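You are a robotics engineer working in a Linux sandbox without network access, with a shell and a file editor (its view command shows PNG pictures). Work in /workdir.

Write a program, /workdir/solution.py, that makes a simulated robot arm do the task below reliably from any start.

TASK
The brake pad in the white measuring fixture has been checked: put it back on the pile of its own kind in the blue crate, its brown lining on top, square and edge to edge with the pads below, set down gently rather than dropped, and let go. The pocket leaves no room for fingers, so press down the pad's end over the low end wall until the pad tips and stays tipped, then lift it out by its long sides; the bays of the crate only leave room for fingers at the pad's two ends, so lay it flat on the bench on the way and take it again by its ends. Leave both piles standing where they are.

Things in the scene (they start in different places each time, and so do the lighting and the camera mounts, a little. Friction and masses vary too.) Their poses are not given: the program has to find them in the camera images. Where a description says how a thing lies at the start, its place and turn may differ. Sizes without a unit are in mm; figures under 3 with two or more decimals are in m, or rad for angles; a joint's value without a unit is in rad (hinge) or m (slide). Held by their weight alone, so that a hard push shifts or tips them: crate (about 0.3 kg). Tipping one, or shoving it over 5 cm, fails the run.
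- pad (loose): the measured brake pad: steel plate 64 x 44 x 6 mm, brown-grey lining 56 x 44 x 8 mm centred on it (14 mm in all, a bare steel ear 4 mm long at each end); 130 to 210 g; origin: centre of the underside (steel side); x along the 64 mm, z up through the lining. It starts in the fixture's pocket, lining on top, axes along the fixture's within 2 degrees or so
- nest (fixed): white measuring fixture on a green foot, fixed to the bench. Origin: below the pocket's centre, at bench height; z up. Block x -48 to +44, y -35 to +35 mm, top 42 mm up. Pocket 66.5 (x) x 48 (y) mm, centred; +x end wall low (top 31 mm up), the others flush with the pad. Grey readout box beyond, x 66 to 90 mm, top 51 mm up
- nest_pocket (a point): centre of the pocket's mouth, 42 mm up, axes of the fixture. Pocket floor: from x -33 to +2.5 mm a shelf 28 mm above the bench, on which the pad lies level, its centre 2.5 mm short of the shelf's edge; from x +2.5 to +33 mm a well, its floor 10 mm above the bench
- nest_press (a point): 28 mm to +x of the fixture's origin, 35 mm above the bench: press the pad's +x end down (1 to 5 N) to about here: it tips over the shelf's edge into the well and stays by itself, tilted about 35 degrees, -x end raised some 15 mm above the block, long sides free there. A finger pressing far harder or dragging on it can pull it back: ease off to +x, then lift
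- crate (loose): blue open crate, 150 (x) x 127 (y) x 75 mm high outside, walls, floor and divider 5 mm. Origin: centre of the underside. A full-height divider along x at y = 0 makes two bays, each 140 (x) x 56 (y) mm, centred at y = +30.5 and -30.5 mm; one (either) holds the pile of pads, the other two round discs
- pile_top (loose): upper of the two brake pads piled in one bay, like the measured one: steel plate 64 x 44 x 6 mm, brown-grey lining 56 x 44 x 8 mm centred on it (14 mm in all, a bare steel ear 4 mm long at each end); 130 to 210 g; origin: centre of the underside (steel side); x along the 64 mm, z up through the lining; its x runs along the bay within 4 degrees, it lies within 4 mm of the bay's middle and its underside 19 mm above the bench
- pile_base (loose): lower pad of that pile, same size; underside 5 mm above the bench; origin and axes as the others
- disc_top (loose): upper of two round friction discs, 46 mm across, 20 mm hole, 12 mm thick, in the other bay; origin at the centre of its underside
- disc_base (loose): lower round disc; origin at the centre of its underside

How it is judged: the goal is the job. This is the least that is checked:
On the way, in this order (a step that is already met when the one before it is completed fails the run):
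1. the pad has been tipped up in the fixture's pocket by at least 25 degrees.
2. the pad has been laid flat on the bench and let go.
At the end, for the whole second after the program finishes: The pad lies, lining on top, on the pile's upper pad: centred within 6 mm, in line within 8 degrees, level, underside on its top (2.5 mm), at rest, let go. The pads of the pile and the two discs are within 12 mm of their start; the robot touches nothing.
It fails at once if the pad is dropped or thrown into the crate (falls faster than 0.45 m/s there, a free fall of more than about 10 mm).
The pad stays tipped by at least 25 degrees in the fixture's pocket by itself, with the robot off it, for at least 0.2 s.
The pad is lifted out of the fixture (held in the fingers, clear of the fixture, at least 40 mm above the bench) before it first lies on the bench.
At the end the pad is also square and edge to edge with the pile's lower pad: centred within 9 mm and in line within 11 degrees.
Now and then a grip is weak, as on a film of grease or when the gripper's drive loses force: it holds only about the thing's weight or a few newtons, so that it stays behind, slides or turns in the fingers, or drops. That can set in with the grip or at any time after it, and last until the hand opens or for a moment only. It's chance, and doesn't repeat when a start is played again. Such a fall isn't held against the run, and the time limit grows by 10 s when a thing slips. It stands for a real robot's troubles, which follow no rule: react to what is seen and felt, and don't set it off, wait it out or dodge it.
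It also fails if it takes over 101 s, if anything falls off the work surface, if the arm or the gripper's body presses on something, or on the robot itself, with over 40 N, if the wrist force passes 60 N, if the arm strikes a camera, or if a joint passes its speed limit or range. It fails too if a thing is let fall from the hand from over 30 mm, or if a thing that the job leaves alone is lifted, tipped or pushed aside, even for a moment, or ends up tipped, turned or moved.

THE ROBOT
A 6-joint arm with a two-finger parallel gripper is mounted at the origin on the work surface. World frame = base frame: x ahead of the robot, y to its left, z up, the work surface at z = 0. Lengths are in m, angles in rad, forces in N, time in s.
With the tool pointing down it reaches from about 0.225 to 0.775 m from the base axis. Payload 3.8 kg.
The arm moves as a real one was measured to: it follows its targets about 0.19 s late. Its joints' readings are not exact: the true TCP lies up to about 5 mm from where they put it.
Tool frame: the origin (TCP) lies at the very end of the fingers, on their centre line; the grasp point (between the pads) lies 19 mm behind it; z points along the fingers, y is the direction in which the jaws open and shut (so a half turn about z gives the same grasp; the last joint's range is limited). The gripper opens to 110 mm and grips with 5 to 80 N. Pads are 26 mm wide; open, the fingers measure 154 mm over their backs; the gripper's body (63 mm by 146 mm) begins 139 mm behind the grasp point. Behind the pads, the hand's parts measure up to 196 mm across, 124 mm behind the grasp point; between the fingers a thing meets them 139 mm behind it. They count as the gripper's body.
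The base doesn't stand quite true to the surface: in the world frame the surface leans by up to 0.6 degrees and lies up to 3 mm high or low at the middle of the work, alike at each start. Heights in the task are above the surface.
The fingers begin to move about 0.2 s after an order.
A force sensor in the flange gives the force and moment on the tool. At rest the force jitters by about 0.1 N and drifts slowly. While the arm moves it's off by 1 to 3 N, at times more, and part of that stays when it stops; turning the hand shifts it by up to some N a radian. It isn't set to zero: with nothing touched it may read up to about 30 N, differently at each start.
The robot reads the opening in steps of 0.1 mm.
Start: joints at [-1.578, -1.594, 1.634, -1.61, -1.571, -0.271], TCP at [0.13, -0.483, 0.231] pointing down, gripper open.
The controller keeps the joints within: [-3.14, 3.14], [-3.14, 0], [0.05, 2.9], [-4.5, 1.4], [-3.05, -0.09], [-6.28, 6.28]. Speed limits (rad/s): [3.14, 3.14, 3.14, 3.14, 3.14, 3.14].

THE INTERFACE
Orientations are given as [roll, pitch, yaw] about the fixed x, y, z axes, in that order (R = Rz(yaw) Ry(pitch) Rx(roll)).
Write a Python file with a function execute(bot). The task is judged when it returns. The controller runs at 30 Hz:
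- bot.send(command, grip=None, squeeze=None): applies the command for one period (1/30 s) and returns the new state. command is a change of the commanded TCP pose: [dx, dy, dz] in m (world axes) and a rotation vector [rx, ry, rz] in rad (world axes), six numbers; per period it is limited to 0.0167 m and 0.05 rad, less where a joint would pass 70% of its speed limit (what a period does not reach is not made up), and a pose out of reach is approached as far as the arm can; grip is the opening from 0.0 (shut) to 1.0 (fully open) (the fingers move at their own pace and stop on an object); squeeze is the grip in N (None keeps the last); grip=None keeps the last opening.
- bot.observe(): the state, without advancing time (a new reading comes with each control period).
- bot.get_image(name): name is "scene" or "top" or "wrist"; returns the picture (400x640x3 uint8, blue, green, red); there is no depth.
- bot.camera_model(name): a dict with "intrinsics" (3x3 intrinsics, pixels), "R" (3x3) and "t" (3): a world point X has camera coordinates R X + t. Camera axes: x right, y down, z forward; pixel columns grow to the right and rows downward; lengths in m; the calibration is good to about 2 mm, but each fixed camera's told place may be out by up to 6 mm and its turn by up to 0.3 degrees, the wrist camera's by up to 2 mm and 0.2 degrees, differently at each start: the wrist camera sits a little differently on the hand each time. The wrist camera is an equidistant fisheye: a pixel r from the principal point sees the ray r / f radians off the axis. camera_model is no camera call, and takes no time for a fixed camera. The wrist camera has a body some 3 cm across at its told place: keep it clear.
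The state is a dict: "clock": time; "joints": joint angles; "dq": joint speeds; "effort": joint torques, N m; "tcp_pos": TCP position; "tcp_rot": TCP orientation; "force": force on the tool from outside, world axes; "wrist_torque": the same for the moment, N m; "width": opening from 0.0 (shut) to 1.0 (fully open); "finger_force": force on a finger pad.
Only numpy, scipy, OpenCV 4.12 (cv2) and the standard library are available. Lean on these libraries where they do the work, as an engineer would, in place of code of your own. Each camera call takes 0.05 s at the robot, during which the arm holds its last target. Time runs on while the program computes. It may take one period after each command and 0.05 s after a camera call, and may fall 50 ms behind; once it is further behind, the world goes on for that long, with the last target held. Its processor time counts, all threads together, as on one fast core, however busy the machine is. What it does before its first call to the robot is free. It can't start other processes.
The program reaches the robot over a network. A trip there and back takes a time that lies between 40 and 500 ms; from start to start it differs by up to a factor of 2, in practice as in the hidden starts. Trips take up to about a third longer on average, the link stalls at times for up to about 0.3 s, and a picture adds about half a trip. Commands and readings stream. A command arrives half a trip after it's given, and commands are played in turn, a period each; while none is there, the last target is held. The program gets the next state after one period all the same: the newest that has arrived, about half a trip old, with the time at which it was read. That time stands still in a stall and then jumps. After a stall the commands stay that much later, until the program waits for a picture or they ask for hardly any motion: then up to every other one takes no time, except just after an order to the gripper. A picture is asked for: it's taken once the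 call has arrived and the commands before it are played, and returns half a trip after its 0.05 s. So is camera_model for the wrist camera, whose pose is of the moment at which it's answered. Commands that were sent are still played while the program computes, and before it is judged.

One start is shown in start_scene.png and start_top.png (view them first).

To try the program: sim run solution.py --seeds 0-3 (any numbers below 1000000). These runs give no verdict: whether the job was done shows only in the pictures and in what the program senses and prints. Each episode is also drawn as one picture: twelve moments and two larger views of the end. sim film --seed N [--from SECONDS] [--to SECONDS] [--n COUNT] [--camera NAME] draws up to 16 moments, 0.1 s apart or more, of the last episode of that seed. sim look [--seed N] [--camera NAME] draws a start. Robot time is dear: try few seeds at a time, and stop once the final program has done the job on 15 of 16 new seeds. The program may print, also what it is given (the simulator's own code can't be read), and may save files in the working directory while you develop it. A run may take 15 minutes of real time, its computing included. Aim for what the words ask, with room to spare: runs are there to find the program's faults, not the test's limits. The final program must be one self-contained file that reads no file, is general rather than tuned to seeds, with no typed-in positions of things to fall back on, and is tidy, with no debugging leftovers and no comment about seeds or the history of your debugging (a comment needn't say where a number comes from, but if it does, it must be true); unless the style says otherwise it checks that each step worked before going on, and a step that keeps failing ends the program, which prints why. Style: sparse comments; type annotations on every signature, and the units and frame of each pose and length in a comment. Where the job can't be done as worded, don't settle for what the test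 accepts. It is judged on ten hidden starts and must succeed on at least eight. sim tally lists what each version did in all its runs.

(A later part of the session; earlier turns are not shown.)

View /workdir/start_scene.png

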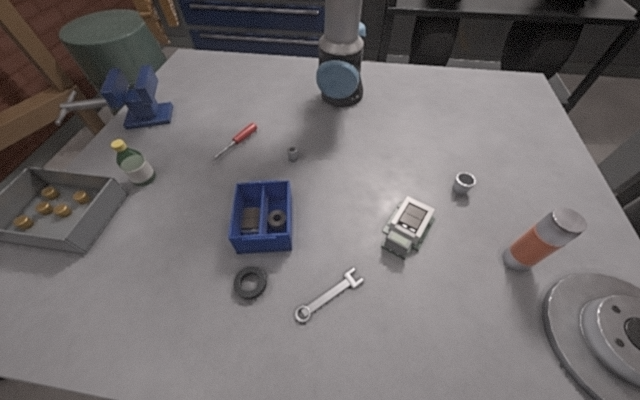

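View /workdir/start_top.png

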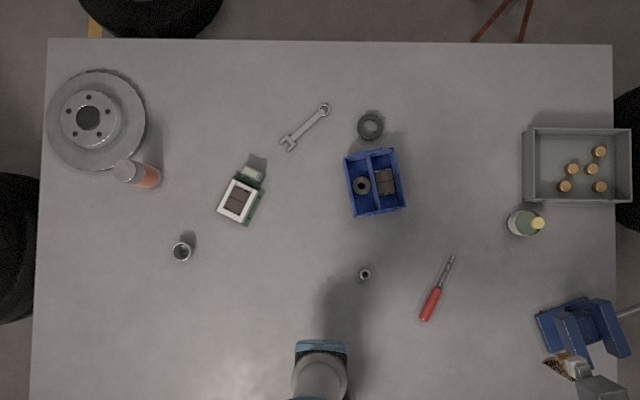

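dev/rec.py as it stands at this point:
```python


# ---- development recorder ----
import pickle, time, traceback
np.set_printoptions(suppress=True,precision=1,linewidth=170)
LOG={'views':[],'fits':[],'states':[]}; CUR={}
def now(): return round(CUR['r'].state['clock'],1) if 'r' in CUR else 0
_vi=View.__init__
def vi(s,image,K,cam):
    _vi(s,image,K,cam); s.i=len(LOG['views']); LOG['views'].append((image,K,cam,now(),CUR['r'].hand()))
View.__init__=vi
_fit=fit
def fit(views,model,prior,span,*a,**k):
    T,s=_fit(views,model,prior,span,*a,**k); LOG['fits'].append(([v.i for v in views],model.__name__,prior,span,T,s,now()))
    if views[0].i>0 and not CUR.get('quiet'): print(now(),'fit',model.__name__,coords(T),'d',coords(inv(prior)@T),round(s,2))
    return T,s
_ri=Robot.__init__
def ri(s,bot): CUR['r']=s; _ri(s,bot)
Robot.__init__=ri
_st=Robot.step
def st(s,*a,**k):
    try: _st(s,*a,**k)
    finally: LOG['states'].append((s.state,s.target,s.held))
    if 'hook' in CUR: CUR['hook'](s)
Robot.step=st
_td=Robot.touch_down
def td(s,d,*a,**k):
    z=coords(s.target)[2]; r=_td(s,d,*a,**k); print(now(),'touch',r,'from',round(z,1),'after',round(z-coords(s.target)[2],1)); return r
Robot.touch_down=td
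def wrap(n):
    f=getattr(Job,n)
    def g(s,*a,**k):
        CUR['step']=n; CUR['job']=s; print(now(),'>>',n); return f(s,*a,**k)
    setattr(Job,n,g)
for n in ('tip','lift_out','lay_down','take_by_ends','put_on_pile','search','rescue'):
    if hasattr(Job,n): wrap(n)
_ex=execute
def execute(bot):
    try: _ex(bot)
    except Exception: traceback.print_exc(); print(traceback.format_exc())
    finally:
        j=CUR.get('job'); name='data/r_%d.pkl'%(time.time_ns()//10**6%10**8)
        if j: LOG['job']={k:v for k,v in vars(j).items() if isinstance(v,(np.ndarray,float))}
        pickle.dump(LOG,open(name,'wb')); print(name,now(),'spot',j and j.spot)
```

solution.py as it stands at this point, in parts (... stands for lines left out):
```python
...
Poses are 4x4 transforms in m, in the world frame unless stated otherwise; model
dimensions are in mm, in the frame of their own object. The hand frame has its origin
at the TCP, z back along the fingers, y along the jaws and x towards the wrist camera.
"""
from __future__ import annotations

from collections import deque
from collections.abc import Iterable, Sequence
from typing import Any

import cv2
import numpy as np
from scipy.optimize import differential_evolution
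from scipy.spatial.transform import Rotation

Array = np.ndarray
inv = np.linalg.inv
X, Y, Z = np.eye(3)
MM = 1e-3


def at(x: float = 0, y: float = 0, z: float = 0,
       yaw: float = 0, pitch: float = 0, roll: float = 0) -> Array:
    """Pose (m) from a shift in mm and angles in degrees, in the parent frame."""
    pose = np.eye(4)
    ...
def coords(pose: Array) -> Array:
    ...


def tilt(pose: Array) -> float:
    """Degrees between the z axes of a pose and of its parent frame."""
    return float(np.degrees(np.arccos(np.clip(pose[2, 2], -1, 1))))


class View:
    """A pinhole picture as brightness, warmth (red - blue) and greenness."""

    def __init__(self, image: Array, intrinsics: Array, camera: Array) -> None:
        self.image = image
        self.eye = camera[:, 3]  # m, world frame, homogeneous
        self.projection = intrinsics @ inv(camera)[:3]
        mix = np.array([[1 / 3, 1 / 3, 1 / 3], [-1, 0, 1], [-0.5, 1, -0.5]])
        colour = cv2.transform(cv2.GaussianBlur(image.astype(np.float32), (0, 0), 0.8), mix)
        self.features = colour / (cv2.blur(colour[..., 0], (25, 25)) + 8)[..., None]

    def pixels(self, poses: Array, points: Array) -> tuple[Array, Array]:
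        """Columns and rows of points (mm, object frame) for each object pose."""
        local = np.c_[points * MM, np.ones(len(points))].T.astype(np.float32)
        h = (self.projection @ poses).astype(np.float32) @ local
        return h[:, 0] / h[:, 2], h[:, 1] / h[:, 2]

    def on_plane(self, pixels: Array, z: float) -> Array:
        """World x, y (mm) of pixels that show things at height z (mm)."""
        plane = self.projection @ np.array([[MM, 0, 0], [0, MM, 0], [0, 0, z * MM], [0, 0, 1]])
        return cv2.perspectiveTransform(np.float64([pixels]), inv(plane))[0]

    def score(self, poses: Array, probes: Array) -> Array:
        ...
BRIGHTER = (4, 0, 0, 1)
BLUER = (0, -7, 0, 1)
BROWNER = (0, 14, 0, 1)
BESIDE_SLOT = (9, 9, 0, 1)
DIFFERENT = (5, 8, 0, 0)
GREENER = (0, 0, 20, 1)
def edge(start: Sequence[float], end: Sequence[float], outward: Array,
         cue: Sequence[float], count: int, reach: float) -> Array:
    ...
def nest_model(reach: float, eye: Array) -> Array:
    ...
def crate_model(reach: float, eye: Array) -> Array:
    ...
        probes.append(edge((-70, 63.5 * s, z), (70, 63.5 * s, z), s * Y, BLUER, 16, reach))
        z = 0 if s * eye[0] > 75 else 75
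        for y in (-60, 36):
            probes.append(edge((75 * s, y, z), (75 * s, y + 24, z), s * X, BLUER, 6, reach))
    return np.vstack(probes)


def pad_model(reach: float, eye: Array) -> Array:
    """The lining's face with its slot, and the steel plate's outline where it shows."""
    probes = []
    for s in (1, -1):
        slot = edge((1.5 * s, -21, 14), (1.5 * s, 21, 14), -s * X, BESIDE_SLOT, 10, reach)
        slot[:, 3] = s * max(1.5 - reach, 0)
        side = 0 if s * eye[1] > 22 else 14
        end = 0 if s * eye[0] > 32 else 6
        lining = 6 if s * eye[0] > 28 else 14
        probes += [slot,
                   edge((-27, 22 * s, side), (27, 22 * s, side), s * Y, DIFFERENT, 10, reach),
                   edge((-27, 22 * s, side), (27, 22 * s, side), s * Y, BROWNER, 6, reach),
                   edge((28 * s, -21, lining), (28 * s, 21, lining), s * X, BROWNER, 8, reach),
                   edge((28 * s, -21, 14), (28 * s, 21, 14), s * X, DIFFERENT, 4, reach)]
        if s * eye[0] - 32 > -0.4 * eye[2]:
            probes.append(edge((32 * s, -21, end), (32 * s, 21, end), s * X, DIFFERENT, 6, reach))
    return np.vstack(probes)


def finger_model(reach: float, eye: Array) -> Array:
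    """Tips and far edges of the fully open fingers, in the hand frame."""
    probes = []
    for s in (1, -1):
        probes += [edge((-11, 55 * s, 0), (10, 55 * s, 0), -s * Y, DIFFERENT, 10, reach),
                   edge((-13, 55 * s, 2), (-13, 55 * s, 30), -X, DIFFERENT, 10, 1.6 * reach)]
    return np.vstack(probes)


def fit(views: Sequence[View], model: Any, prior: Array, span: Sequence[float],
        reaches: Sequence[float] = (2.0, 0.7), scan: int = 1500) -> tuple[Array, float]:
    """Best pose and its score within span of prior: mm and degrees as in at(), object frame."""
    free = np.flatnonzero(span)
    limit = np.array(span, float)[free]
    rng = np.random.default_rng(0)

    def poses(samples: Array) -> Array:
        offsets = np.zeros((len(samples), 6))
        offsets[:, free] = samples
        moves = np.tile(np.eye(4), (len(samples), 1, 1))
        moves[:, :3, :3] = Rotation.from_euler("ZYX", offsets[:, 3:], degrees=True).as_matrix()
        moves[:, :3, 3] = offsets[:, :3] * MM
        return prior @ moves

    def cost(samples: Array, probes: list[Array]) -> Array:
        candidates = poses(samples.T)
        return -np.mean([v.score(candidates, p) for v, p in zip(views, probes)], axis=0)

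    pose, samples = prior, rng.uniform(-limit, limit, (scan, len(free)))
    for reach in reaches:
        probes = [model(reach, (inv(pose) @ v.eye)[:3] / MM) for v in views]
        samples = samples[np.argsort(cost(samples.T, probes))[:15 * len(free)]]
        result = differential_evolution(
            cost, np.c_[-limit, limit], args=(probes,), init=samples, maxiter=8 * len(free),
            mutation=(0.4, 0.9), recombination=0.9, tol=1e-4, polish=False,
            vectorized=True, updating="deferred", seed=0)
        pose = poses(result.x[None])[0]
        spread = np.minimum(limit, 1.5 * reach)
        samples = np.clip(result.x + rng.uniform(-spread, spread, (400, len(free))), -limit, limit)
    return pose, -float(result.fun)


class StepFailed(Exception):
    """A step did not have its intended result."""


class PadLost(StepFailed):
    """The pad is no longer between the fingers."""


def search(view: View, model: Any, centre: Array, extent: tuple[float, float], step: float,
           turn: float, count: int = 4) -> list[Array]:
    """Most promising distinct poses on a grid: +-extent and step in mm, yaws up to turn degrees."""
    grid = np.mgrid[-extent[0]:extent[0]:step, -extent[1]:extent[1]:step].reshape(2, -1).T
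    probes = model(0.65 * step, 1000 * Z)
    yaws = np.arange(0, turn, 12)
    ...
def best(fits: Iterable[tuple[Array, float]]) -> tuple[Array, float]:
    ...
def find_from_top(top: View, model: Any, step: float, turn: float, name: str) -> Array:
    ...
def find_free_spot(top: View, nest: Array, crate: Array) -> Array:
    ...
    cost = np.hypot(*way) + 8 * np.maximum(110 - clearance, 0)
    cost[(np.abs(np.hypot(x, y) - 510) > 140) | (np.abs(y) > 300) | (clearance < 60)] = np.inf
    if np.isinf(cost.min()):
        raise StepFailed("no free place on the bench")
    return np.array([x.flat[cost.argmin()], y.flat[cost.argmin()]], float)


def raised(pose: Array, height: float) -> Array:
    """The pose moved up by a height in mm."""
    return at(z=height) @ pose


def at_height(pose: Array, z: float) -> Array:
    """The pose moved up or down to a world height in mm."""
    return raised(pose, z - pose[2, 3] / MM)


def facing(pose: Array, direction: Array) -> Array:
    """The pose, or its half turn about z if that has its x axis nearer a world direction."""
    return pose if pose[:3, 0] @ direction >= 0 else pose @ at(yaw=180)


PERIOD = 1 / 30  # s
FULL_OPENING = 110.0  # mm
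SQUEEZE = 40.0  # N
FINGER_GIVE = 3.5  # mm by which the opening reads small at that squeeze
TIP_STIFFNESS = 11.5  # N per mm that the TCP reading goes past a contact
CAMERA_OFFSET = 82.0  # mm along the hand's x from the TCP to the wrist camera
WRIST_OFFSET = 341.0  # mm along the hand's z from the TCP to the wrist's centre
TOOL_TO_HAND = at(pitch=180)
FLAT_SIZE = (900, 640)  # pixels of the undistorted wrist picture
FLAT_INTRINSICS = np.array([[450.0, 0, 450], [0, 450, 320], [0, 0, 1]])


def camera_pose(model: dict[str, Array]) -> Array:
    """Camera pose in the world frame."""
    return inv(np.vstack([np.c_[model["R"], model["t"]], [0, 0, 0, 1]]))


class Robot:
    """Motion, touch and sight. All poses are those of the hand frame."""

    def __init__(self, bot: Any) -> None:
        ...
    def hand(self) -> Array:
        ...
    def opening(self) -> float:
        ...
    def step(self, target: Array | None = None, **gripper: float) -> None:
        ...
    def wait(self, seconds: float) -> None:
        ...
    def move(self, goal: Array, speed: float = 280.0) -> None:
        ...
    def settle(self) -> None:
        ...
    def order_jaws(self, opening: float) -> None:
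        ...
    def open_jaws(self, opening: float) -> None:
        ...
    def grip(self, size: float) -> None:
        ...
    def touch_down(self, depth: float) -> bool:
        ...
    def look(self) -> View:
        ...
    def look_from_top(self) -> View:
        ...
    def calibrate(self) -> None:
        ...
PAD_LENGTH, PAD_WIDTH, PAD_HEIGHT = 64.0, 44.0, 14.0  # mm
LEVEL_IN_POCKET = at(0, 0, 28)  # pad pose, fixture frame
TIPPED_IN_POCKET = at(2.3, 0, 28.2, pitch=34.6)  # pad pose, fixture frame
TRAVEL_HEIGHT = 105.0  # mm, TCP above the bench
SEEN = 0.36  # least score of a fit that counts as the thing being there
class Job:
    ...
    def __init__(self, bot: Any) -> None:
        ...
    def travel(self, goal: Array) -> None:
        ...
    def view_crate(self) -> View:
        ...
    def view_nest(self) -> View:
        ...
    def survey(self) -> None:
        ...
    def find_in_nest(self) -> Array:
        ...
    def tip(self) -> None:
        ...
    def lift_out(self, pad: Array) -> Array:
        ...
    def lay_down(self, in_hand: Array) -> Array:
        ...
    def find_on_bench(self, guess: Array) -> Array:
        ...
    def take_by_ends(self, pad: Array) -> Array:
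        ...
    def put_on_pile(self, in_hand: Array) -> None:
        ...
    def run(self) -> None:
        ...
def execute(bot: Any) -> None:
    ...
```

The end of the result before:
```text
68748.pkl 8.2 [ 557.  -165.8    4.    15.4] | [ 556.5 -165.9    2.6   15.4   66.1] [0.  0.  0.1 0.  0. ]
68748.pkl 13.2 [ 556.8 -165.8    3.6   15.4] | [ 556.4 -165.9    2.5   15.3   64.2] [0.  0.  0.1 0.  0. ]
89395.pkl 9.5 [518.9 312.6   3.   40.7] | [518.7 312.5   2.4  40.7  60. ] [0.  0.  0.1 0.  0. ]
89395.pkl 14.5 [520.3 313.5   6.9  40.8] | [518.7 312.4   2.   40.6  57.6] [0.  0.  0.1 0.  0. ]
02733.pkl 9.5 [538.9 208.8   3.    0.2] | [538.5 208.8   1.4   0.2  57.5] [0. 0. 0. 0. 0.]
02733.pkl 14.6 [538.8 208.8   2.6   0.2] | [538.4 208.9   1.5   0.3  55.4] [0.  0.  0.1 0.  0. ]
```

```bash
cd /workdir; python3 - <<'E'
s=open('solution.py').read()
head=s[:s.index('class StepFailed')]
head=head.replace("from collections.abc import Iterable, Sequence\nfrom typing import Any\n","from collections.abc import Callable, Iterable, Sequence\nfrom dataclasses import dataclass\nfrom itertools import product\nfrom typing import Any\n")
head=head.replace("Array = np.ndarray\n","Array = np.ndarray\nModel = Callable[[float, Array], Array]  # probe reach and eye (mm, object frame) -> probes\nFit = tuple[Array, float]  # pose and score\n")
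head=head.replace("model: Any","model: Model").replace("scan: int = 1500) -> tuple[Array, float]","scan: int = 1500) -> Fit").replace("reaches: Sequence[float] = (2.0, 0.7)","reaches: Sequence[float] = (1.8, 0.7)")
a=head.index('def pad_model'); b=head.index('def finger_model')
head=head[:a]+'''def pad_model(reach: float, eye: Array) -> Array:
    """The lining's face with its slot, and the steel plate's outline where it shows."""
    probes = []
    for s in (1, -1):
        slot = edge((1.5 * s, -21, 14), (1.5 * s, 21, 14), -s * X, BESIDE_SLOT, 12, reach)
        slot[:, 3] = s * max(1.5 - reach, 0)
        side = 0 if s * eye[1] > 22 else 14
        end = 0 if s * eye[0] > 32 else 6
        lining = 6 if s * eye[0] > 28 else 14
        probes += [slot,
                   edge((-27, 22 * s, 14), (27, 22 * s, 14), s * Y, DIFFERENT, 8, reach),
                   edge((-27, 22 * s, side), (27, 22 * s, side), s * Y, DIFFERENT, 3, reach),
                   edge((-27, 22 * s, side), (27, 22 * s, side), s * Y, BROWNER, 7, reach),
                   edge((28 * s, -21, lining), (28 * s, 21, lining), s * X, BROWNER, 7, reach),
                   edge((28 * s, -21, 14), (28 * s, 21, 14), s * X, DIFFERENT, 4, reach)]
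        if s * eye[0] - 32 > -0.4 * eye[2]:
            probes.append(edge((32 * s, -21, end), (32 * s, 21, end), s * X, DIFFERENT, 5, reach))
    return np.vstack(probes)


'''+head[b:]
helpers='''def raised(pose: Array, height: float) -> Array:
    """The pose moved up by a height in mm."""
    return at(z=height) @ pose


def at_height(pose: Array, z: float) -> Array:
    """The pose moved up or down to a world height in mm."""
    return raised(pose, z - pose[2, 3] / MM)


def upright(pose: Array) -> Array:
    """The pose with its pitch and roll taken out."""
    return at(*coords(pose)[:4])


def facing(pose: Array, direction: Array) -> Array:
    """The pose, or its half turn about z if that has its x axis nearer a world direction."""
    return pose if pose[:3, 0] @ direction >= 0 else pose @ at(yaw=180)


def matches(pose: Array, wanted: Array, shift: float, height: float, angle: float) -> bool:
    """Whether a pad lies as wanted, either way round: tolerances in mm and degrees."""
    x, y, z, *angles = coords(inv(wanted) @ facing(pose, wanted[:3, 0]))
    return bool(np.hypot(x, y) < shift and abs(z) < height and np.linalg.norm(angles) < angle)


class StepFailed(Exception):
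    """A step did not have its intended result."""


'''
head=head.replace("class View:",helpers+"class View:")
a=head.index("    def on_plane"); b=head.index("    def score"); head=head[:a]+head[b:]
head=head.replace("        self.image = image\n","")
open('solution.py','w').write(head+'''def best(fits: Iterable[Fit]) -> Fit:
    return max(fits, key=lambda item: item[1])


def scan_grid(view: View, model: Model, centre: Array, extent: tuple[float, float], step: float,
              turn: float, count: int, lean: Array = np.eye(4)) -> list[Fit]:
    """Best distinct poses on a grid: +-extent and step in mm, yaws from 0 to turn degrees."""
    grid = np.mgrid[-extent[0]:extent[0]:step, -extent[1]:extent[1]:step].reshape(2, -1).T
    probes = model(0.65 * step, 1000 * lean[2, :3])
    yaws = np.arange(0, turn, 12)
    moves = np.array([np.tile(at(yaw=yaw) @ lean, (len(grid), 1, 1)) for yaw in yaws])
    moves[:, :, :2, 3] = grid * MM
    scores = np.array([view.score(centre @ layer, probes) for layer in moves])
    found = []
    for _ in range(count):
        layer, cell = np.unravel_index(scores.argmax(), scores.shape)
        found.append((centre @ moves[layer, cell], float(scores[layer, cell])))
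        near = np.linalg.norm(grid - grid[cell], axis=1) < 2.5 * step
        scores[np.ix_(np.arange(layer - 2, layer + 3) % len(yaws), near)] = -1
    return found


def find_from_top(top: View, model: Model, step: float, turn: float, name: str) -> Array:
    """Rough pose of a thing that stands anywhere in front of the arm."""
    pose, score = best(fit([top], model, guess, (16, 16, 0, 14, 0, 0), (5, 2.5), 600)
                       for guess, _ in scan_grid(top, model, at(510), (240, 480), step, turn, 4))
    if score < 0.25:
        raise StepFailed(f"cannot see the {name}")
    return pose


def find_free_spot(top: View, nest: Array, crate: Array) -> Array:
    """World x, y (mm) of bare bench on the way from the fixture to the crate."""
    cell = 4  # mm
    x, y = np.mgrid[200:800:cell, -500:500:cell]
    u, v = top.pixels(np.eye(4)[None], np.c_[x.ravel(), y.ravel(), np.zeros(x.size)])
    plan = cv2.remap(top.features, u.reshape(x.shape), v.reshape(x.shape), cv2.INTER_LINEAR)
    relief = cv2.morphologyEx(plan, cv2.MORPH_GRADIENT, np.ones((3, 3), np.uint8))
    clearance = cell * cv2.distanceTransform(np.uint8(relief.max(axis=2) < 0.16), cv2.DIST_L2, 5)
    way = [np.hypot(x - coords(end)[0], y - coords(end)[1]) for end in (nest, crate)]
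    cost = np.hypot(*way) + 8 * np.maximum(105 - clearance, 0)
    cost[(np.abs(np.hypot(x, y) - 510) > 140) | (np.abs(y) > 300) | (clearance < 60)] = np.inf
    if np.isinf(cost.min()):
        raise StepFailed("no free place on the bench")
    return np.array([x.flat[cost.argmin()], y.flat[cost.argmin()]], float)


PERIOD = 1 / 30  # s
FULL_OPENING = 110.0  # mm
FIRM, LIGHT = 40.0, 15.0  # N of squeeze
FINGER_GIVE = 3.5  # mm by which the opening reads small in a firm grip
TIP_STIFFNESS = 11.5  # N per mm that the TCP reading goes past a contact
EARLY_TOUCH = 2.5  # mm by which the fingertips touch before the camera says they should
STANDOFF = 16.0  # mm above its goal from which the hand feels its way; more than a pad's height
CAMERA_OFFSET = 82.0  # mm along the hand's x from the TCP to the wrist camera
WRIST_OFFSET = 341.0  # mm along the hand's z from the TCP to the wrist's centre
SHOULDER_OFFSET = 133.0  # mm by which the wrist's centre lies beside the arm's plane
TOOL_TO_HAND = at(pitch=180)
FLAT_SIZE = (900, 640)  # pixels of the undistorted wrist picture
FLAT_INTRINSICS = np.array([[450.0, 0, 450], [0, 450, 320], [0, 0, 1]])


def camera_pose(model: dict[str, Array]) -> Array:
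    """Camera pose in the world frame."""
    return inv(np.vstack([np.c_[model["R"], model["t"]], [0, 0, 0, 1]]))


def base_angle(hand: Array) -> float:
    """The first joint's angle in degrees for a hand pose."""
    x, y = coords(hand @ at(z=WRIST_OFFSET))[:2]
    return float(np.degrees(np.arctan2(y, x) - np.arcsin(min(SHOULDER_OFFSET / np.hypot(x, y), 1))))


class Robot:
    """Motion, touch and sight. Targets are poses of the hand frame in the world."""

    def __init__(self, bot: Any) -> None:
        self.bot = bot
        self.state = bot.observe()
        self.target = self.hand()
        self.lifts: deque[float] = deque(maxlen=6)  # N, the latest upward forces
        self.held: float | None = None  # mm, the opening at which the pad is held
        wrist = bot.camera_model("wrist")
        self.mount = inv(self.hand()) @ camera_pose(wrist)  # camera pose, hand frame
        self.maps = cv2.fisheye.initUndistortRectifyMap(
            np.array(wrist["intrinsics"]), np.zeros(4), np.eye(3), FLAT_INTRINSICS,
            FLAT_SIZE, cv2.CV_16SC2)

    def hand(self) -> Array:
        angles = np.degrees(self.state["tcp_rot"][::-1])
        return at(*np.array(self.state["tcp_pos"]) / MM, *angles) @ TOOL_TO_HAND

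    def opening(self) -> float:
        """Distance between the fingers in mm."""
        return self.state["width"] * FULL_OPENING

    def step(self, target: Array | None = None, **gripper: float) -> None:
        target = self.target if target is None else target
        turn = Rotation.from_matrix(target[:3, :3] @ self.target[:3, :3].T).as_rotvec()
        self.state = self.bot.send(np.r_[target[:3, 3] - self.target[:3, 3], turn], **gripper)
        self.target = target
        self.lifts.append(self.state["force"][2])
        if self.held is not None and self.opening() < self.held - 12:
            self.held = None
            raise StepFailed("the pad slipped out of the fingers")

    def wait(self, seconds: float) -> None:
        for _ in range(round(seconds / PERIOD)):
            self.step()

    def follow(self, path: Callable[[float], Array], seconds: float) -> None:
        """Eases along a path of poses, whose argument runs from 0 to 1."""
        for phase in np.linspace(0, np.pi, int(seconds / PERIOD) + 2)[1:]:
            self.step(path((1 - np.cos(phase)) / 2))

    def move(self, goal: Array, speed: float = 270.0) -> None:
        """Straight move at a mean speed of at most so many mm/s, within the joints' limits."""
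        start = coords(self.target)
        change = coords(goal) - start
        change[3] = (change[3] + 180) % 360 - 180
        if abs(np.degrees(self.state["joints"][5]) - change[3]) > 270 and abs(change[3]) > 45:
            change[3] -= np.copysign(360, change[3])

        def path(share: float) -> Array:
            return at(*(start + share * change))

        base_rate = 8 * np.diff([base_angle(path(share)) for share in np.linspace(0, 1, 9)])
        joint_travel = np.abs([base_rate, base_rate - change[3]]).max()  # degrees
        length = np.linalg.norm(change[:3])
        self.follow(path, max(length / speed, np.sqrt(length / 350), joint_travel / 65,
                              np.linalg.norm(change[3:]) / 50))

    def settle(self, retry: bool = True) -> None:
        """Waits until the arm rests at its target; makes up once for motion that was lost."""
        for _ in range(round(1.8 / PERIOD)):
            self.step()
            error = np.linalg.norm(coords(inv(self.target) @ self.hand())[:3])
            if error < 0.8 and np.abs(self.state["dq"]).max() < 0.008:
                return
        if error > 2:
            goal, self.target = self.target, self.hand()
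            if not retry or (self.held is None and self.state["finger_force"] > 2):
                raise StepFailed("the arm did not reach its target")
            self.move(goal, 30)
            self.settle(False)

    def order_jaws(self, opening: float) -> None:
        """Starts the fingers towards an opening in mm."""
        self.held = None
        self.step(grip=opening / FULL_OPENING, squeeze=FIRM)

    def set_jaws(self, opening: float) -> None:
        self.order_jaws(opening)
        for _ in range(round(2.0 / PERIOD)):
            self.step()
            if abs(self.opening() - opening) < 2:
                return
        raise StepFailed("the fingers did not reach their opening")

    def grip(self, size: float) -> None:
        """Closes on a thing of a size in mm, and checks that it is held firmly."""
        self.order_jaws(size - 22)
        for _ in range(round(1.3 / PERIOD)):
            self.step()
            if self.state["finger_force"] > 0.9 * FIRM or self.opening() < size - 20:
                break
        self.wait(0.15)
        opening, force = self.opening(), self.state["finger_force"]
        if abs(opening + FINGER_GIVE - size) > 5 or force < FIRM / 2:
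            self.set_jaws(size + 12)
            raise StepFailed(f"bad grip: {opening:.1f} mm at {force:.0f} N")
        self.held = opening

    def touch_down(self, beyond: float) -> bool:
        """Creeps down by STANDOFF + beyond mm; on a contact, ends just touching and says so."""
        self.settle()
        self.wait(0.15)
        rest = np.median(self.lifts)
        expected = coords(self.target)[2] - STANDOFF
        spare = round(0.6 / PERIOD)
        while spare:
            push = (self.lifts[-1] + self.lifts[-2]) / 2 - rest
            if push > 6 or (self.held is None and self.state["finger_force"] > 1.2):
                self.step(at_height(self.target, coords(self.hand())[2] + push / TIP_STIFFNESS))
                return True
            gap = coords(self.target)[2] - expected
            if gap > -beyond:
                speed = 1.2 if push > 2.5 else np.interp(gap, (2, 6), (3.0, 9.0))  # mm/s
                self.step(raised(self.target, -speed * PERIOD))
            else:
                self.step()
                spare -= 1
        return False

    def look(self) -> View:
        self.settle()
        image = self.bot.get_image("wrist")
        self.state = self.bot.observe()
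        flat = cv2.remap(image, *self.maps, cv2.INTER_CUBIC, borderMode=cv2.BORDER_REPLICATE)
        return View(flat, FLAT_INTRINSICS, self.hand() @ self.mount)

    def look_from_top(self) -> View:
        model = self.bot.camera_model("top")
        return View(self.bot.get_image("top"), np.array(model["intrinsics"]), camera_pose(model))

    def calibrate(self) -> None:
        """Shifts the wrist camera's told place so that the fingertips appear where they are."""
        seen, score = fit([self.look()], finger_model, self.hand(), (5, 4, 7, 0, 0, 0))
        if score > 0.3:
            shift = (inv(self.hand()) @ seen)[:3, 3]
            sight = self.mount[:3, 3] / np.linalg.norm(self.mount[:3, 3])
            self.mount[:3, 3] -= shift - sight * (shift @ sight)
        self.mount = raised(self.mount, EARLY_TOUCH)


PAD_LENGTH, PAD_WIDTH, PAD_HEIGHT = 64.0, 44.0, 14.0  # mm
FINGER_HALF_WIDTH = 13.0  # mm
JAW_PLAY = 13.0  # mm by which the jaws are opened wider than the pad
MAX_LEAN = 36.0  # degrees of the hand from the vertical
LEVEL_IN_POCKET = at(0, 0, 28)  # pad pose, fixture frame
TIPPED_IN_POCKET = at(2.3, 0, 28.2, pitch=34.6)  # pad pose, fixture frame
BAY_CENTRE, BAY_PLAY = 30.5, 6.0  # mm along the crate's y; the play is on each side of a pad
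TRAVEL_HEIGHT = 98.0  # mm, world height of the TCP that clears the crate
SEEN = 0.36  # least score of a fit that counts as the thing being there
MAX_FAILURES = 5

# Boxes that stand on the bench: x from, x to, y from, y to, top (mm, object frame).
NEST_BOXES = np.array([(-48, 44, 24, 35, 42), (-48, 44, -35, -24, 42), (-48, -33, -35, 35, 42),
                       (-48, 2.5, -35, 35, 28), (33, 44, -35, 35, 31), (66, 90, -28, 28, 51),
                       (-50, 50, -45, 45, 6)])
CRATE_BOXES = np.array([(-75, 75, 58.5, 63.5, 75), (-75, 75, -63.5, -58.5, 75),
                        (-75, 75, -2.5, 2.5, 75), (70, 75, -63.5, 63.5, 75),
                        (-75, -70, -63.5, 63.5, 75), (-75, 75, -63.5, 63.5, 5)])


def finger_gap(hand: Array, size: float, thing: Array, boxes: Array) -> float:
    """Least distance in mm from a thing's boxes to the fingers, open round a size in mm."""
    x, z, back, side = np.array(list(product(
        np.linspace(-1, 1, 7), (0, 8, 20, 35, 55, 80), (0, 0.5, 1), (-1, 1)))).T
    y = side * (size / 2 + back * (JAW_PLAY / 2 + 2 + 0.25 * z))
    points = inv(thing) @ hand @ [x * FINGER_HALF_WIDTH * MM, y * MM, z * MM, np.ones_like(x)]
    px, py, pz = points[:3, :, None] / MM
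    x0, x1, y0, y1, top = boxes.T
    return float(np.max([x0 - px, px - x1, y0 - py, py - y1, pz - top], axis=0).min())


@dataclass(frozen=True)
class Grip:
    """A way to hold the pad."""

    yaw: float  # degrees about the pad's z: 90 or 270 by the ends, 0 or 180 by the long sides
    slant: float  # degrees between the fingers and the pad's z, about the jaws' axis

    @property
    def by_ends(self) -> bool:
        return self.yaw % 180 != 0

    @property
    def size(self) -> float:
        """mm between the gripped faces."""
        return PAD_LENGTH if self.by_ends else PAD_WIDTH

    def hand(self) -> Array:
        """Hand pose in the pad's frame. No part of a finger is below the pad's underside."""
        if not self.slant:
            return at(z=1, yaw=self.yaw)
        corner = (-8, 0, 1.5) if self.by_ends else (-22.9, 0, 2.4)
        return at(yaw=self.yaw) @ at(*corner, pitch=-self.slant) @ at(FINGER_HALF_WIDTH)


class Job:
    """The task as a loop: see where the pad is, then do the step that this calls for."""

    def __init__(self, bot: Any) -> None:
        self.robot = Robot(bot)
        top = self.robot.look_from_top()
        self.robot.calibrate()
        self.nest = raised(find_from_top(top, nest_model, 9, 360, "fixture"), EARLY_TOUCH)
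        crate = raised(find_from_top(top, crate_model, 14, 180, "crate"), EARLY_TOUCH)
        self.spot = find_free_spot(top, self.nest, crate)
        # At the crate the camera points outwards, so the hand keeps to the middle of the bench.
        self.crate = facing(crate @ at(yaw=90), Y * crate[1, 3]) @ at(yaw=-90)
        self.pile: Array | None = None  # pose of the pile's upper pad
        self.grip = Grip(0, 0)

    def travel(self, goal: Array) -> None:
        """Goes up, across and down to a hand pose."""
        robot = self.robot
        height = max(coords(robot.target)[2], coords(goal)[2], TRAVEL_HEIGHT)
        robot.move(at_height(robot.target, height))
        robot.move(at_height(goal, height))
        robot.move(goal)

    def look_down(self, place: Array, height: float = TRAVEL_HEIGHT) -> View:
        """Picture from straight above a level pose, with the TCP at a world height in mm."""
        self.travel(at_height(place @ at(-CAMERA_OFFSET), height))
        return self.robot.look()

    def find_in_nest(self) -> Array:
        view = self.look_down(self.nest @ at(25))
        nest, score = fit([view], nest_model, self.nest, (18, 18, 10, 7, 0, 0), (3, 1.5, 0.7), 4000)
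        if score < SEEN:
            raise StepFailed("cannot make out the fixture")
        self.nest = nest
        pad, score = best([fit([view], pad_model, nest @ LEVEL_IN_POCKET, (2.5, 3, 1, 4, 0, 0)),
                           fit([view], pad_model, nest @ TIPPED_IN_POCKET, (4, 3, 1, 4, 3, 0))])
        if score < SEEN:
            raise StepFailed("cannot make out the pad in the fixture")
        return nest @ (TIPPED_IN_POCKET if tilt(pad) > 25 else LEVEL_IN_POCKET)

    def find_on_bench(self, guess: Array) -> Array:
        guess = upright(guess)
        self.robot.order_jaws(PAD_LENGTH + JAW_PLAY)
        view = self.look_down(facing(guess @ at(yaw=90), self.crate[:3, 1]))
        pad, score = fit([view], pad_model, guess, (12, 10, 3, 12, 0, 0), scan=5000)
        if score < SEEN:
            raise StepFailed("cannot make out the pad on the bench")
        return pad

    def find_pile(self) -> Array:
        view = self.look_down(self.crate @ at(yaw=90))
        crate, score = fit([view], crate_model, self.crate, (18, 18, 10, 6, 0, 0), (4, 2, 1))
        pile, pile_score = best(
            fit([view], pad_model, crate @ at(0, side * BAY_CENTRE, 19), (24, 7, 1, 7, 0, 0),
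                scan=5000) for side in (1, -1))
        if min(score, pile_score) < SEEN:
            raise StepFailed("cannot make out the pile in the crate")
        self.crate = crate
        return pile

    def find_on_pile(self, guess: Array) -> Array:
        view = self.look_down(self.crate @ at(yaw=90))
        pad, score = fit([view], pad_model, guess, (20, 8, 1, 12, 0, 0), scan=6000)
        if score < SEEN:
            raise StepFailed("cannot make out the pad on the pile")
        return pad

    def find_near(self, place: Array) -> Array | None:
        """The pad's pose from two pictures, if its lining shows near a place."""
        thing = min(self.nest, self.crate, key=lambda pose: np.linalg.norm((pose - place)[:2, 3]))
        centre = upright(facing(thing, X))
        centre[:2, 3] = place[:2, 3]
        views = [self.look_down(centre @ at(shift), 135) for shift in (-25, 45)]
        for leans in ([(at(), 180)], [(at(pitch=40), 360), (at(roll=40), 360)]):
            guesses = [guess for (lean, turn), z in product(leans, (5, 35)) for guess in scan_grid(
                views[0], pad_model, raised(centre, z), (75, 110), 4.5, turn, 3, lean)]
            guesses.sort(key=lambda item: -item[1])
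            for guess, _ in guesses[:4]:
                rough, _ = fit(views, pad_model, guess, (12, 12, 30, 12, 28, 28), (2.5,), 3000)
                pad, score = fit(views, pad_model, rough, (3, 3, 5, 4, 10, 10), (1.3, 0.8), 500)
                if score > SEEN and (self.pile is None or not matches(pad, self.pile, 8, 6, 15)):
                    return pad
        return None

    def search(self, last_place: Array) -> Array:
        """Finds the pad after a mishap, and looks closely if it lies in a known way."""
        self.robot.order_jaws(0)
        for place in (last_place, at(*self.spot), self.nest, self.crate):
            pad = self.find_near(place)
            if pad is None:
                continue
            if any(matches(pad, self.nest @ known, 6, 5, 12)
                   for known in (LEVEL_IN_POCKET, TIPPED_IN_POCKET)):
                return self.find_in_nest()
            if self.pile is not None and matches(pad, raised(self.pile, PAD_HEIGHT), 20, 5, 14):
                return self.find_on_pile(raised(self.pile, PAD_HEIGHT))
            if self.on_bench(pad):
                return self.find_on_bench(pad)
            return pad
        raise StepFailed("cannot find the pad")

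    def on_bench(self, pad: Array) -> bool:
        return tilt(pad) < 8 and coords(pad)[2] < coords(self.nest)[2] + 8

    def tip(self) -> Array:
        """Presses the pad's end down along its arc, eases off, and checks that it stays."""
        robot = self.robot
        robot.order_jaws(0)
        self.travel(self.nest @ at(26, 0, 46))
        robot.move(self.nest @ at(27, 0, 41), 12)
        robot.move(self.nest @ at(32, 0, 33.5), 8)
        robot.wait(0.4)
        robot.move(self.nest @ at(40, 0, 36.5), 20)
        pad = self.find_in_nest()
        if tilt(pad) < 25:
            raise StepFailed("the pad did not stay tipped")
        return pad

    def clearance(self, hand: Array, size: float) -> float:
        return min(finger_gap(hand, size, self.nest, NEST_BOXES),
                   finger_gap(hand, size, self.crate, CRATE_BOXES))

    def plan_grip(self, pad: Array) -> Grip:
        """The grip that keeps the fingers clear and the hand upright; by the ends if it can."""
        costs = {}
        for yaw in (0, 90, 180, 270):
            up = (pad @ at(yaw=yaw))[2, :3]
            slope = np.degrees(np.arctan2(-up[0], up[2]))
            for grip in (Grip(yaw, slant) for slant in (0, slope / 2, slope) if not slant or slant > 10):
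                hand = pad @ grip.hand()
                gap = self.clearance(hand, grip.size)
                ahead = self.crate[:3, 1] if grip.by_ends else X
                if tilt(hand) < MAX_LEAN and gap > -3:
                    costs[grip] = (tilt(hand) / 5 + grip.slant / 15 - 2 * min(gap, 2)
                                   - 3 * (grip.by_ends and not grip.slant) - hand[:3, 0] @ ahead)
        if not costs:
            raise StepFailed("the pad lies where the fingers have no room")
        return min(costs, key=costs.__getitem__)

    def pick(self, pad: Array) -> None:
        robot, grip = self.robot, self.grip
        hand = pad @ grip.hand()
        supported = self.on_bench(pad) or self.clearance(raised(hand, -2), grip.size) < 0
        robot.order_jaws(grip.size + JAW_PLAY)
        if tilt(hand) > 5:
            self.travel(raised(hand, STANDOFF) @ at(z=40))
            robot.move(raised(hand, STANDOFF))
        else:
            self.travel(raised(hand, STANDOFF))
        if robot.touch_down(6 if supported else 0):
            robot.move(raised(robot.target, 0.9))
            robot.wait(0.2)
        elif supported:
            raise StepFailed("did not feel the surface beside the pad")
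        robot.grip(grip.size)
        robot.move(raised(robot.target @ at(-3 if grip.slant else 0), 12), 25)
        robot.move(at_height(robot.target, TRAVEL_HEIGHT + grip.slant / 2), 110)

    def lay_down(self) -> Array:
        """Lays the held pad flat on the free spot and lets go; returns where it should lie."""
        robot = self.robot
        hold = Grip(self.grip.yaw, min(self.grip.slant, MAX_LEAN)).hand()
        heading = coords(robot.target)[3] - self.grip.yaw
        for turn in sorted(range(-180, 180, 15), key=abs):
            hand = at(*self.spot, coords(self.nest)[2], heading + turn) @ hold
            wrist = coords(hand @ at(z=WRIST_OFFSET))
            if 340 < np.hypot(*wrist[:2]) < 720 and abs(wrist[1]) < 300:
                break
        sweep = upright(hand)[:3, 0] * (42 if self.grip.slant else 0)  # mm, world frame

        def arc(share: float) -> Array:
            """Comes down round the pad's low end, which folds a pad flat if it has swung."""
            angle = share * np.pi / 2
            return at(*(sweep * (1 - np.sin(angle)) + Z * (STANDOFF + 36 * np.cos(angle)))) @ hand

        robot.move(at_height(robot.target, max(coords(robot.target)[2], TRAVEL_HEIGHT)))
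        robot.move(at_height(arc(0), TRAVEL_HEIGHT), 220)
        robot.move(arc(0))
        robot.step(squeeze=LIGHT)
        robot.follow(arc, 1.2)
        if not robot.touch_down(7):
            raise StepFailed("did not feel the bench under the pad")
        robot.wait(0.2)
        place = robot.target @ inv(hold)
        robot.set_jaws(self.grip.size + 18)
        return place

    def put_on_pile(self, pile: Array) -> None:
        """Enters the bay along its middle, sets the held pad on the pile and lets go."""
        robot = self.robot
        x, y, z, yaw = coords(inv(self.crate) @ raised(pile, PAD_HEIGHT))[:4]
        middle = np.copysign(BAY_CENTRE, y)
        play = max(BAY_PLAY - 1 - PAD_LENGTH / 2 * abs(np.sin(np.radians(yaw))), 0)
        hold = Grip(90, 0).hand()
        entry = self.crate @ at(x, middle, z) @ hold
        goal = self.crate @ at(x, np.clip(y, middle - play, middle + play), z, yaw) @ hold
        robot.move(at_height(entry, TRAVEL_HEIGHT), 220)
        robot.move(raised(entry, STANDOFF + 3), 60)
        robot.move(raised(goal, STANDOFF), 15)
        # No contact is felt if the pad slides in a weak grip, but it then lies on the pile too.
        robot.touch_down(6)
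        robot.wait(0.25)
        robot.set_jaws(PAD_LENGTH + JAW_PLAY)

    def is_home(self, pad: Array) -> bool:
        return self.pile is not None and matches(pad, raised(self.pile, PAD_HEIGHT), 3.5, 3, 4)

    def advance(self, pad: Array) -> Array:
        """Does the next step; returns the pad's pose as seen after it."""
        if matches(pad, self.nest @ LEVEL_IN_POCKET, 1, 1, 1):
            return self.tip()
        self.grip = self.plan_grip(pad)
        on_pile = self.pile is not None and matches(pad, raised(self.pile, PAD_HEIGHT), 25, 3, 15)
        if not (self.grip.by_ends and not self.grip.slant and (on_pile or self.on_bench(pad))):
            self.pick(pad)
            self.pile = None
            return self.find_on_bench(self.lay_down())
        if self.pile is None:
            self.pile = self.find_pile()
        self.pick(pad)
        self.put_on_pile(self.pile)
        pad = self.find_on_pile(raised(self.pile, PAD_HEIGHT))
        if not self.is_home(pad):
            raise StepFailed("the pad is not square on the pile")
        return pad

    def run(self) -> None:
        robot = self.robot
        robot.order_jaws(0)
        last_place = None
        for failures in range(MAX_FAILURES + 1):
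            try:
                if robot.held is not None:
                    pad = self.find_on_bench(self.lay_down())
                else:
                    pad = self.find_in_nest() if last_place is None else self.search(last_place)
                while not self.is_home(pad):
                    pad = self.advance(pad)
                return
            except StepFailed as failure:
                print(f"At {robot.state['clock']:.1f} s: {failure}")
                last_place = robot.hand()
                robot.step(raised(robot.target, 6))
                robot.move(at_height(robot.target, max(coords(robot.target)[2], TRAVEL_HEIGHT)))
        raise StepFailed("too many steps failed")


def execute(bot: Any) -> None:
    try:
        Job(bot).run()
        print("Done: the pad lies square on the pile.")
    except StepFailed as failure:
        print(f"Stopped: {failure}")
''')
r=open('dev/rec.py').read()
r=r.replace("s.i=len","s.image=image; s.i=len").replace("'lift_out','lay_down','take_by_ends'","'pick','lay_down'")
r=r.replace("print(now(),'>>',n)","print(now(),'>>',n,s.grip if n=='pick' else '')")
r=r.replace("'after',round(z-coords(s.target)[2],1)","'late by',round(z-coords(s.target)[2]-STANDOFF,1)")
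open('dev/rec.py','w').write(r)
u=open('dev/util.py').read()
u=u.replace("FK=","_vi=View.__init__\ndef vi(s,i,*a): _vi(s,i,*a); s.image=i\nView.__init__=vi\nFK=",1)
open('dev/util.py','w').write(u)
E
cat solution.py dev/rec.py > run.py; sim run run.py --seeds 3-6
```

```text
seed 3: ran (49.38 s, 2.02 s of it while the program computed)
  peaks (forces smoothed over 0.04 s; joint_speed as a share of its limit): {'wrist_N': 12.48, 'joint_speed': 0.51}
  printed:
    0.4 fit finger_model [ 130.9 -484.4  234.5  -74.9   -0.    -0. ] d [1.8 0.  3.4 0.  0.  0. ] 0.58
    4.8 fit nest_model [ 556.5 -165.8    5.    15.3    0.     0. ] d [-1.4  1.   2.5  0.4  0.   0. ] 0.66
    4.8 fit pad_model [ 556.1 -167.5   33.9   14.9    0.     0. ] d [-0.8 -1.5  1.  -0.4  0.   0. ] 0.5
    4.8 fit pad_model [ 556.7 -168.    34.1   13.3   33.1   -1.2] d [-2.7 -2.2 -0.8 -1.7 -1.5 -0. ] 0.23
    4.8 >> tip 
    10.1 fit nest_model [ 556.5 -165.9    4.8   15.3    0.     0. ] d [ 0.  -0.1 -0.2 -0.   0.   0. ] 0.63
    10.1 fit pad_model [ 557.5 -165.9   31.9   14.8    0.     0. ] d [ 0.9 -0.3 -0.9 -0.5  0.   0. ] 0.3
    10.1 fit pad_model [ 559.1 -165.5   32.    15.3   31.7   -0. ] d [ 0.8 -0.3 -0.6 -0.  -2.9 -0. ] 0.49
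    10.1 >> pick Grip(yaw=0, slant=np.float64(34.6))
    15.4 touch True from 64.0 late by 1.6
    17.3 >> lay_down 
    25.2 touch True from 30.6 late by -0.4
    29.6 fit pad_model [349.6 113.9   5.6 -60.5   0.    0. ] d [ 0.6 -3.1  0.4 -0.8  0.   0. ] 0.47
    31.5 fit crate_model [578.3 117.4   5.2 -15.2   0.    0. ] d [-0.4 -3.1  2.7  0.6  0.   0. ] 0.69
    31.5 fit pad_model [588.1 147.7  25.2 -15.1   0.    0. ] d [1.5 1.3 1.  0.1 0.  0. ] 0.64
    31.5 fit pad_model [567.2  93.9  25.1 -19.5   0.    0. ] d [-4.6  4.9  0.9 -4.3  0.   0. ] 0.35
    31.5 >> pick Grip(yaw=90, slant=0)
    37.5 touch True from 22.6 late by 2.0
    39.6 >> put_on_pile 
    45.4 touch True from 56.2 late by 1.0
    47.9 fit pad_model [586.6 148.5  38.9 -14.8   0.    0. ] d [-1.6  0.4 -0.2  0.3  0.   0. ] 0.63
    Done: the pad lies square on the pile.
    data/r_18658674.pkl 47.9 spot [352. 116.]
seed 4: ran (50.59 s, 2.12 s of it while the program computed)
  peaks (forces smoothed over 0.04 s; joint_speed as a share of its limit): {'wrist_N': 11.35, 'joint_speed': 0.41}
  printed:
    0.6 fit finger_model [ 131.  -484.4  231.5  -74.9   -0.    -0. ] d [ 1.8  0.2  0.4 -0.   0.  -0. ] 0.54
    6.4 fit nest_model [538.4 208.7   3.8   0.3   0.    0. ] d [ 3.3 -2.6  1.3  1.2  0.   0. ] 0.58
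    6.4 fit pad_model [538.8 209.9  31.4   0.6   0.    0. ] d [ 0.4  1.2 -0.4  0.2  0.   0. ] 0.47
    6.4 fit pad_model [537.2 209.8  33.5  -1.5  37.6  -1. ] d [-3.8  1.1 -0.7 -1.4  3.   0. ] 0.23
    6.4 >> tip 
    11.9 fit nest_model [538.4 208.8   3.9   0.1   0.    0. ] d [-0.   0.   0.1 -0.2  0.   0. ] 0.55
    11.9 fit pad_model [540.2 209.8  30.9  -1.3   0.    0. ] d [ 1.8  1.  -1.  -1.4  0.   0. ] 0.26
    11.9 fit pad_model [540.9 209.1  33.1   0.2  36.3   0. ] d [-0.4  0.3  1.   0.   1.7 -0. ] 0.48
    11.9 >> pick Grip(yaw=0, slant=np.float64(34.6))
    16.7 touch True from 63.1 late by 0.2
    18.6 >> lay_down 
    25.7 touch True from 29.7 late by 1.3
    30.3 fit pad_model [542.4 -66.2   5.6   0.3   0.    0. ] d [2.4 1.7 3.  0.2 0.  0. ] 0.45
    32.1 fit crate_model [ 642.3 -252.6    4.   165.6    0.     0. ] d [-7.2 -0.3  1.5  0.7  0.   0. ] 0.68
    32.1 fit pad_model [ 643.6 -287.2   24.   167.8    0.     0. ] d [-9.8  2.7  1.   2.1  0.   0. ] 0.62
    32.1 fit pad_model [ 644.  -227.3   22.5  166.3    0.     0. ] d [ 4.6  5.5 -0.5  0.6  0.   0. ] 0.32
    32.1 >> pick Grip(yaw=270, slant=0)
    38.1 touch True from 22.6 late by 2.4
    40.3 >> put_on_pile 
    46.4 touch True from 55.0 late by 0.3
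    49.1 fit pad_model [ 645.9 -287.6   39.   168.4    0.     0. ] d [-2.3 -0.1  1.   0.7  0.   0. ] 0.62
    Done: the pad lies square on the pile.
    data/r_18660221.pkl 49.1 spot [540. -68.]
seed 5: ran (50.7 s, 2.27 s of it while the program computed)
  peaks (forces smoothed over 0.04 s; joint_speed as a share of its limit): {'wrist_N': 12.3, 'joint_speed': 0.46}
  printed:
    0.6 fit finger_model [ 130.7 -485.4  232.2  -74.9   -0.    -0. ] d [ 2.7 -0.4  1.1  0.   0.   0. ] 0.6
    6.7 fit nest_model [518.7 312.5   4.7  40.7   0.    0. ] d [-2.2 -1.5  2.2  0.6  0.   0. ] 0.61
    6.7 fit pad_model [518.  312.3  32.1  40.4   0.    0. ] d [-0.6  0.3 -0.6 -0.3  0.   0. ] 0.48
    6.7 fit pad_model [517.7 313.1  34.5  39.6  35.6  -0.6] d [-3.1  1.1 -0.2 -0.9  1.  -0. ] 0.24
    6.7 >> tip 
    12.1 fit nest_model [518.7 312.3   4.5  40.6   0.    0. ] d [-0.1 -0.1 -0.2 -0.1  0.   0. ] 0.59
    12.1 fit pad_model [519.2 312.9  32.8  39.3   0.    0. ] d [ 0.7  0.1  0.2 -1.3  0.   0. ] 0.29
    12.1 fit pad_model [520.7 314.1  33.7  39.   32.9  -0.9] d [-0.2  0.1  1.  -1.3 -1.7  0. ] 0.5
    12.1 >> pick Grip(yaw=0, slant=np.float64(34.60000000000001))
    17.0 touch True from 63.7 late by 0.4
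    18.8 >> lay_down 
    25.6 touch True from 30.3 late by 1.5
    29.9 fit pad_model [532.4  53.7   6.   40.3   0.    0. ] d [ 1.4  1.   3.  -0.4  0.   0. ] 0.45
    31.9 fit crate_model [ 546.3 -210.9    4.7  167.6    0.     0. ] d [-1.   0.9  2.2  0.5  0.   0. ] 0.7
    31.9 fit pad_model [ 538.9 -238.7   24.7  168.     0.     0. ] d [ 1.3 -1.7  1.   0.4  0.   0. ] 0.65
    31.9 fit pad_model [ 547.2 -186.1   22.7  168.8    0.     0. ] d [ 4.3  6.1 -0.9  1.2  0.   0. ] 0.33
    31.9 >> pick Grip(yaw=270, slant=0)
    38.4 touch True from 23.0 late by 2.6
    40.5 >> put_on_pile 
    46.8 touch True from 55.7 late by 1.2
    49.3 fit pad_model [ 539.4 -239.2   39.7  168.3    0.     0. ] d [-0.6  0.4  1.   0.3  0.   0. ] 0.67
    Done: the pad lies square on the pile.
    data/r_18662960.pkl 49.3 spot [532.  52.]
seed 6: ran (53.23 s, 2.34 s of it while the program computed)
  peaks (forces smoothed over 0.04 s; joint_speed as a share of its limit): {'wrist_N': 17.45, 'joint_speed': 0.43}
  printed:
    0.6 fit finger_model [ 130.4 -483.9  234.6  -74.9   -0.    -0. ] d [ 1.1 -0.3  3.5  0.   0.  -0. ] 0.58
    6.8 fit nest_model [529.9 283.5   6.7   7.5   0.    0. ] d [ 2.1 -0.7  4.2  0.1  0.   0. ] 0.62
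    6.8 fit pad_model [530.3 281.4  35.7   6.3   0.    0. ] d [ 0.1 -2.1  1.  -1.3  0.   0. ] 0.49
    6.8 fit pad_model [529.5 281.6  37.8   4.9  31.9  -1.5] d [-4.  -1.8  0.7 -2.2 -2.7  0. ] 0.22
    6.8 >> tip 
    12.2 fit nest_model [529.9 283.5   6.4   7.3   0.    0. ] d [-0.  -0.  -0.3 -0.2  0.   0. ] 0.59
    12.2 fit pad_model [528.4 282.3  34.9   7.9   0.    0. ] d [-1.7 -0.9  0.5  0.6  0.   0. ] 0.27
    12.2 fit pad_model [532.5 282.9  33.3   7.8  36.    0.3] d [ 0.9 -0.9 -1.   0.4  1.4  0. ] 0.54
    12.2 >> pick Grip(yaw=0, slant=np.float64(34.6))
    17.9 touch True from 65.6 late by 2.6
    19.8 >> lay_down 
    27.5 touch True from 32.2 late by 3.1
    32.0 fit pad_model [568.9  48.4   6.4   7.1   0.    0. ] d [ 1.   0.3  3.  -0.2  0.   0. ] 0.46
    33.8 fit crate_model [ 616.4 -183.1    6.   172.6    0.     0. ] d [ 0.9 -0.4  3.5  0.2  0.   0. ] 0.69
    33.8 fit pad_model [ 606.4 -210.8   26.   170.8    0.     0. ] d [ 6.3 -1.7  1.  -1.8  0.   0. ] 0.63
    33.8 fit pad_model [ 615.5 -154.8   25.9  179.6    0.     0. ] d [4.6 2.6 0.9 7.  0.  0. ] 0.31
    33.8 >> pick Grip(yaw=270, slant=0)
    40.2 touch True from 23.4 late by 2.9
    42.3 >> put_on_pile 
    49.2 touch True from 57.0 late by 2.4
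    51.7 fit pad_model [ 607.5 -210.8   41.   170.3    0.     0. ] d [-1.  -0.2  1.  -0.5  0.   0. ] 0.65
    Done: the pad lies square on the pile.
    data/r_18663683.pkl 51.7 spot [568.  48.]
seed 3 drawn, picture: /workdir/pics/film_11_3.png
seed 4 drawn, picture: /workdir/pics/film_11_4.png
seed 5 drawn, picture: /workdir/pics/film_11_5.png
seed 6 drawn, picture: /workdir/pics/film_11_6.png
4 run
```

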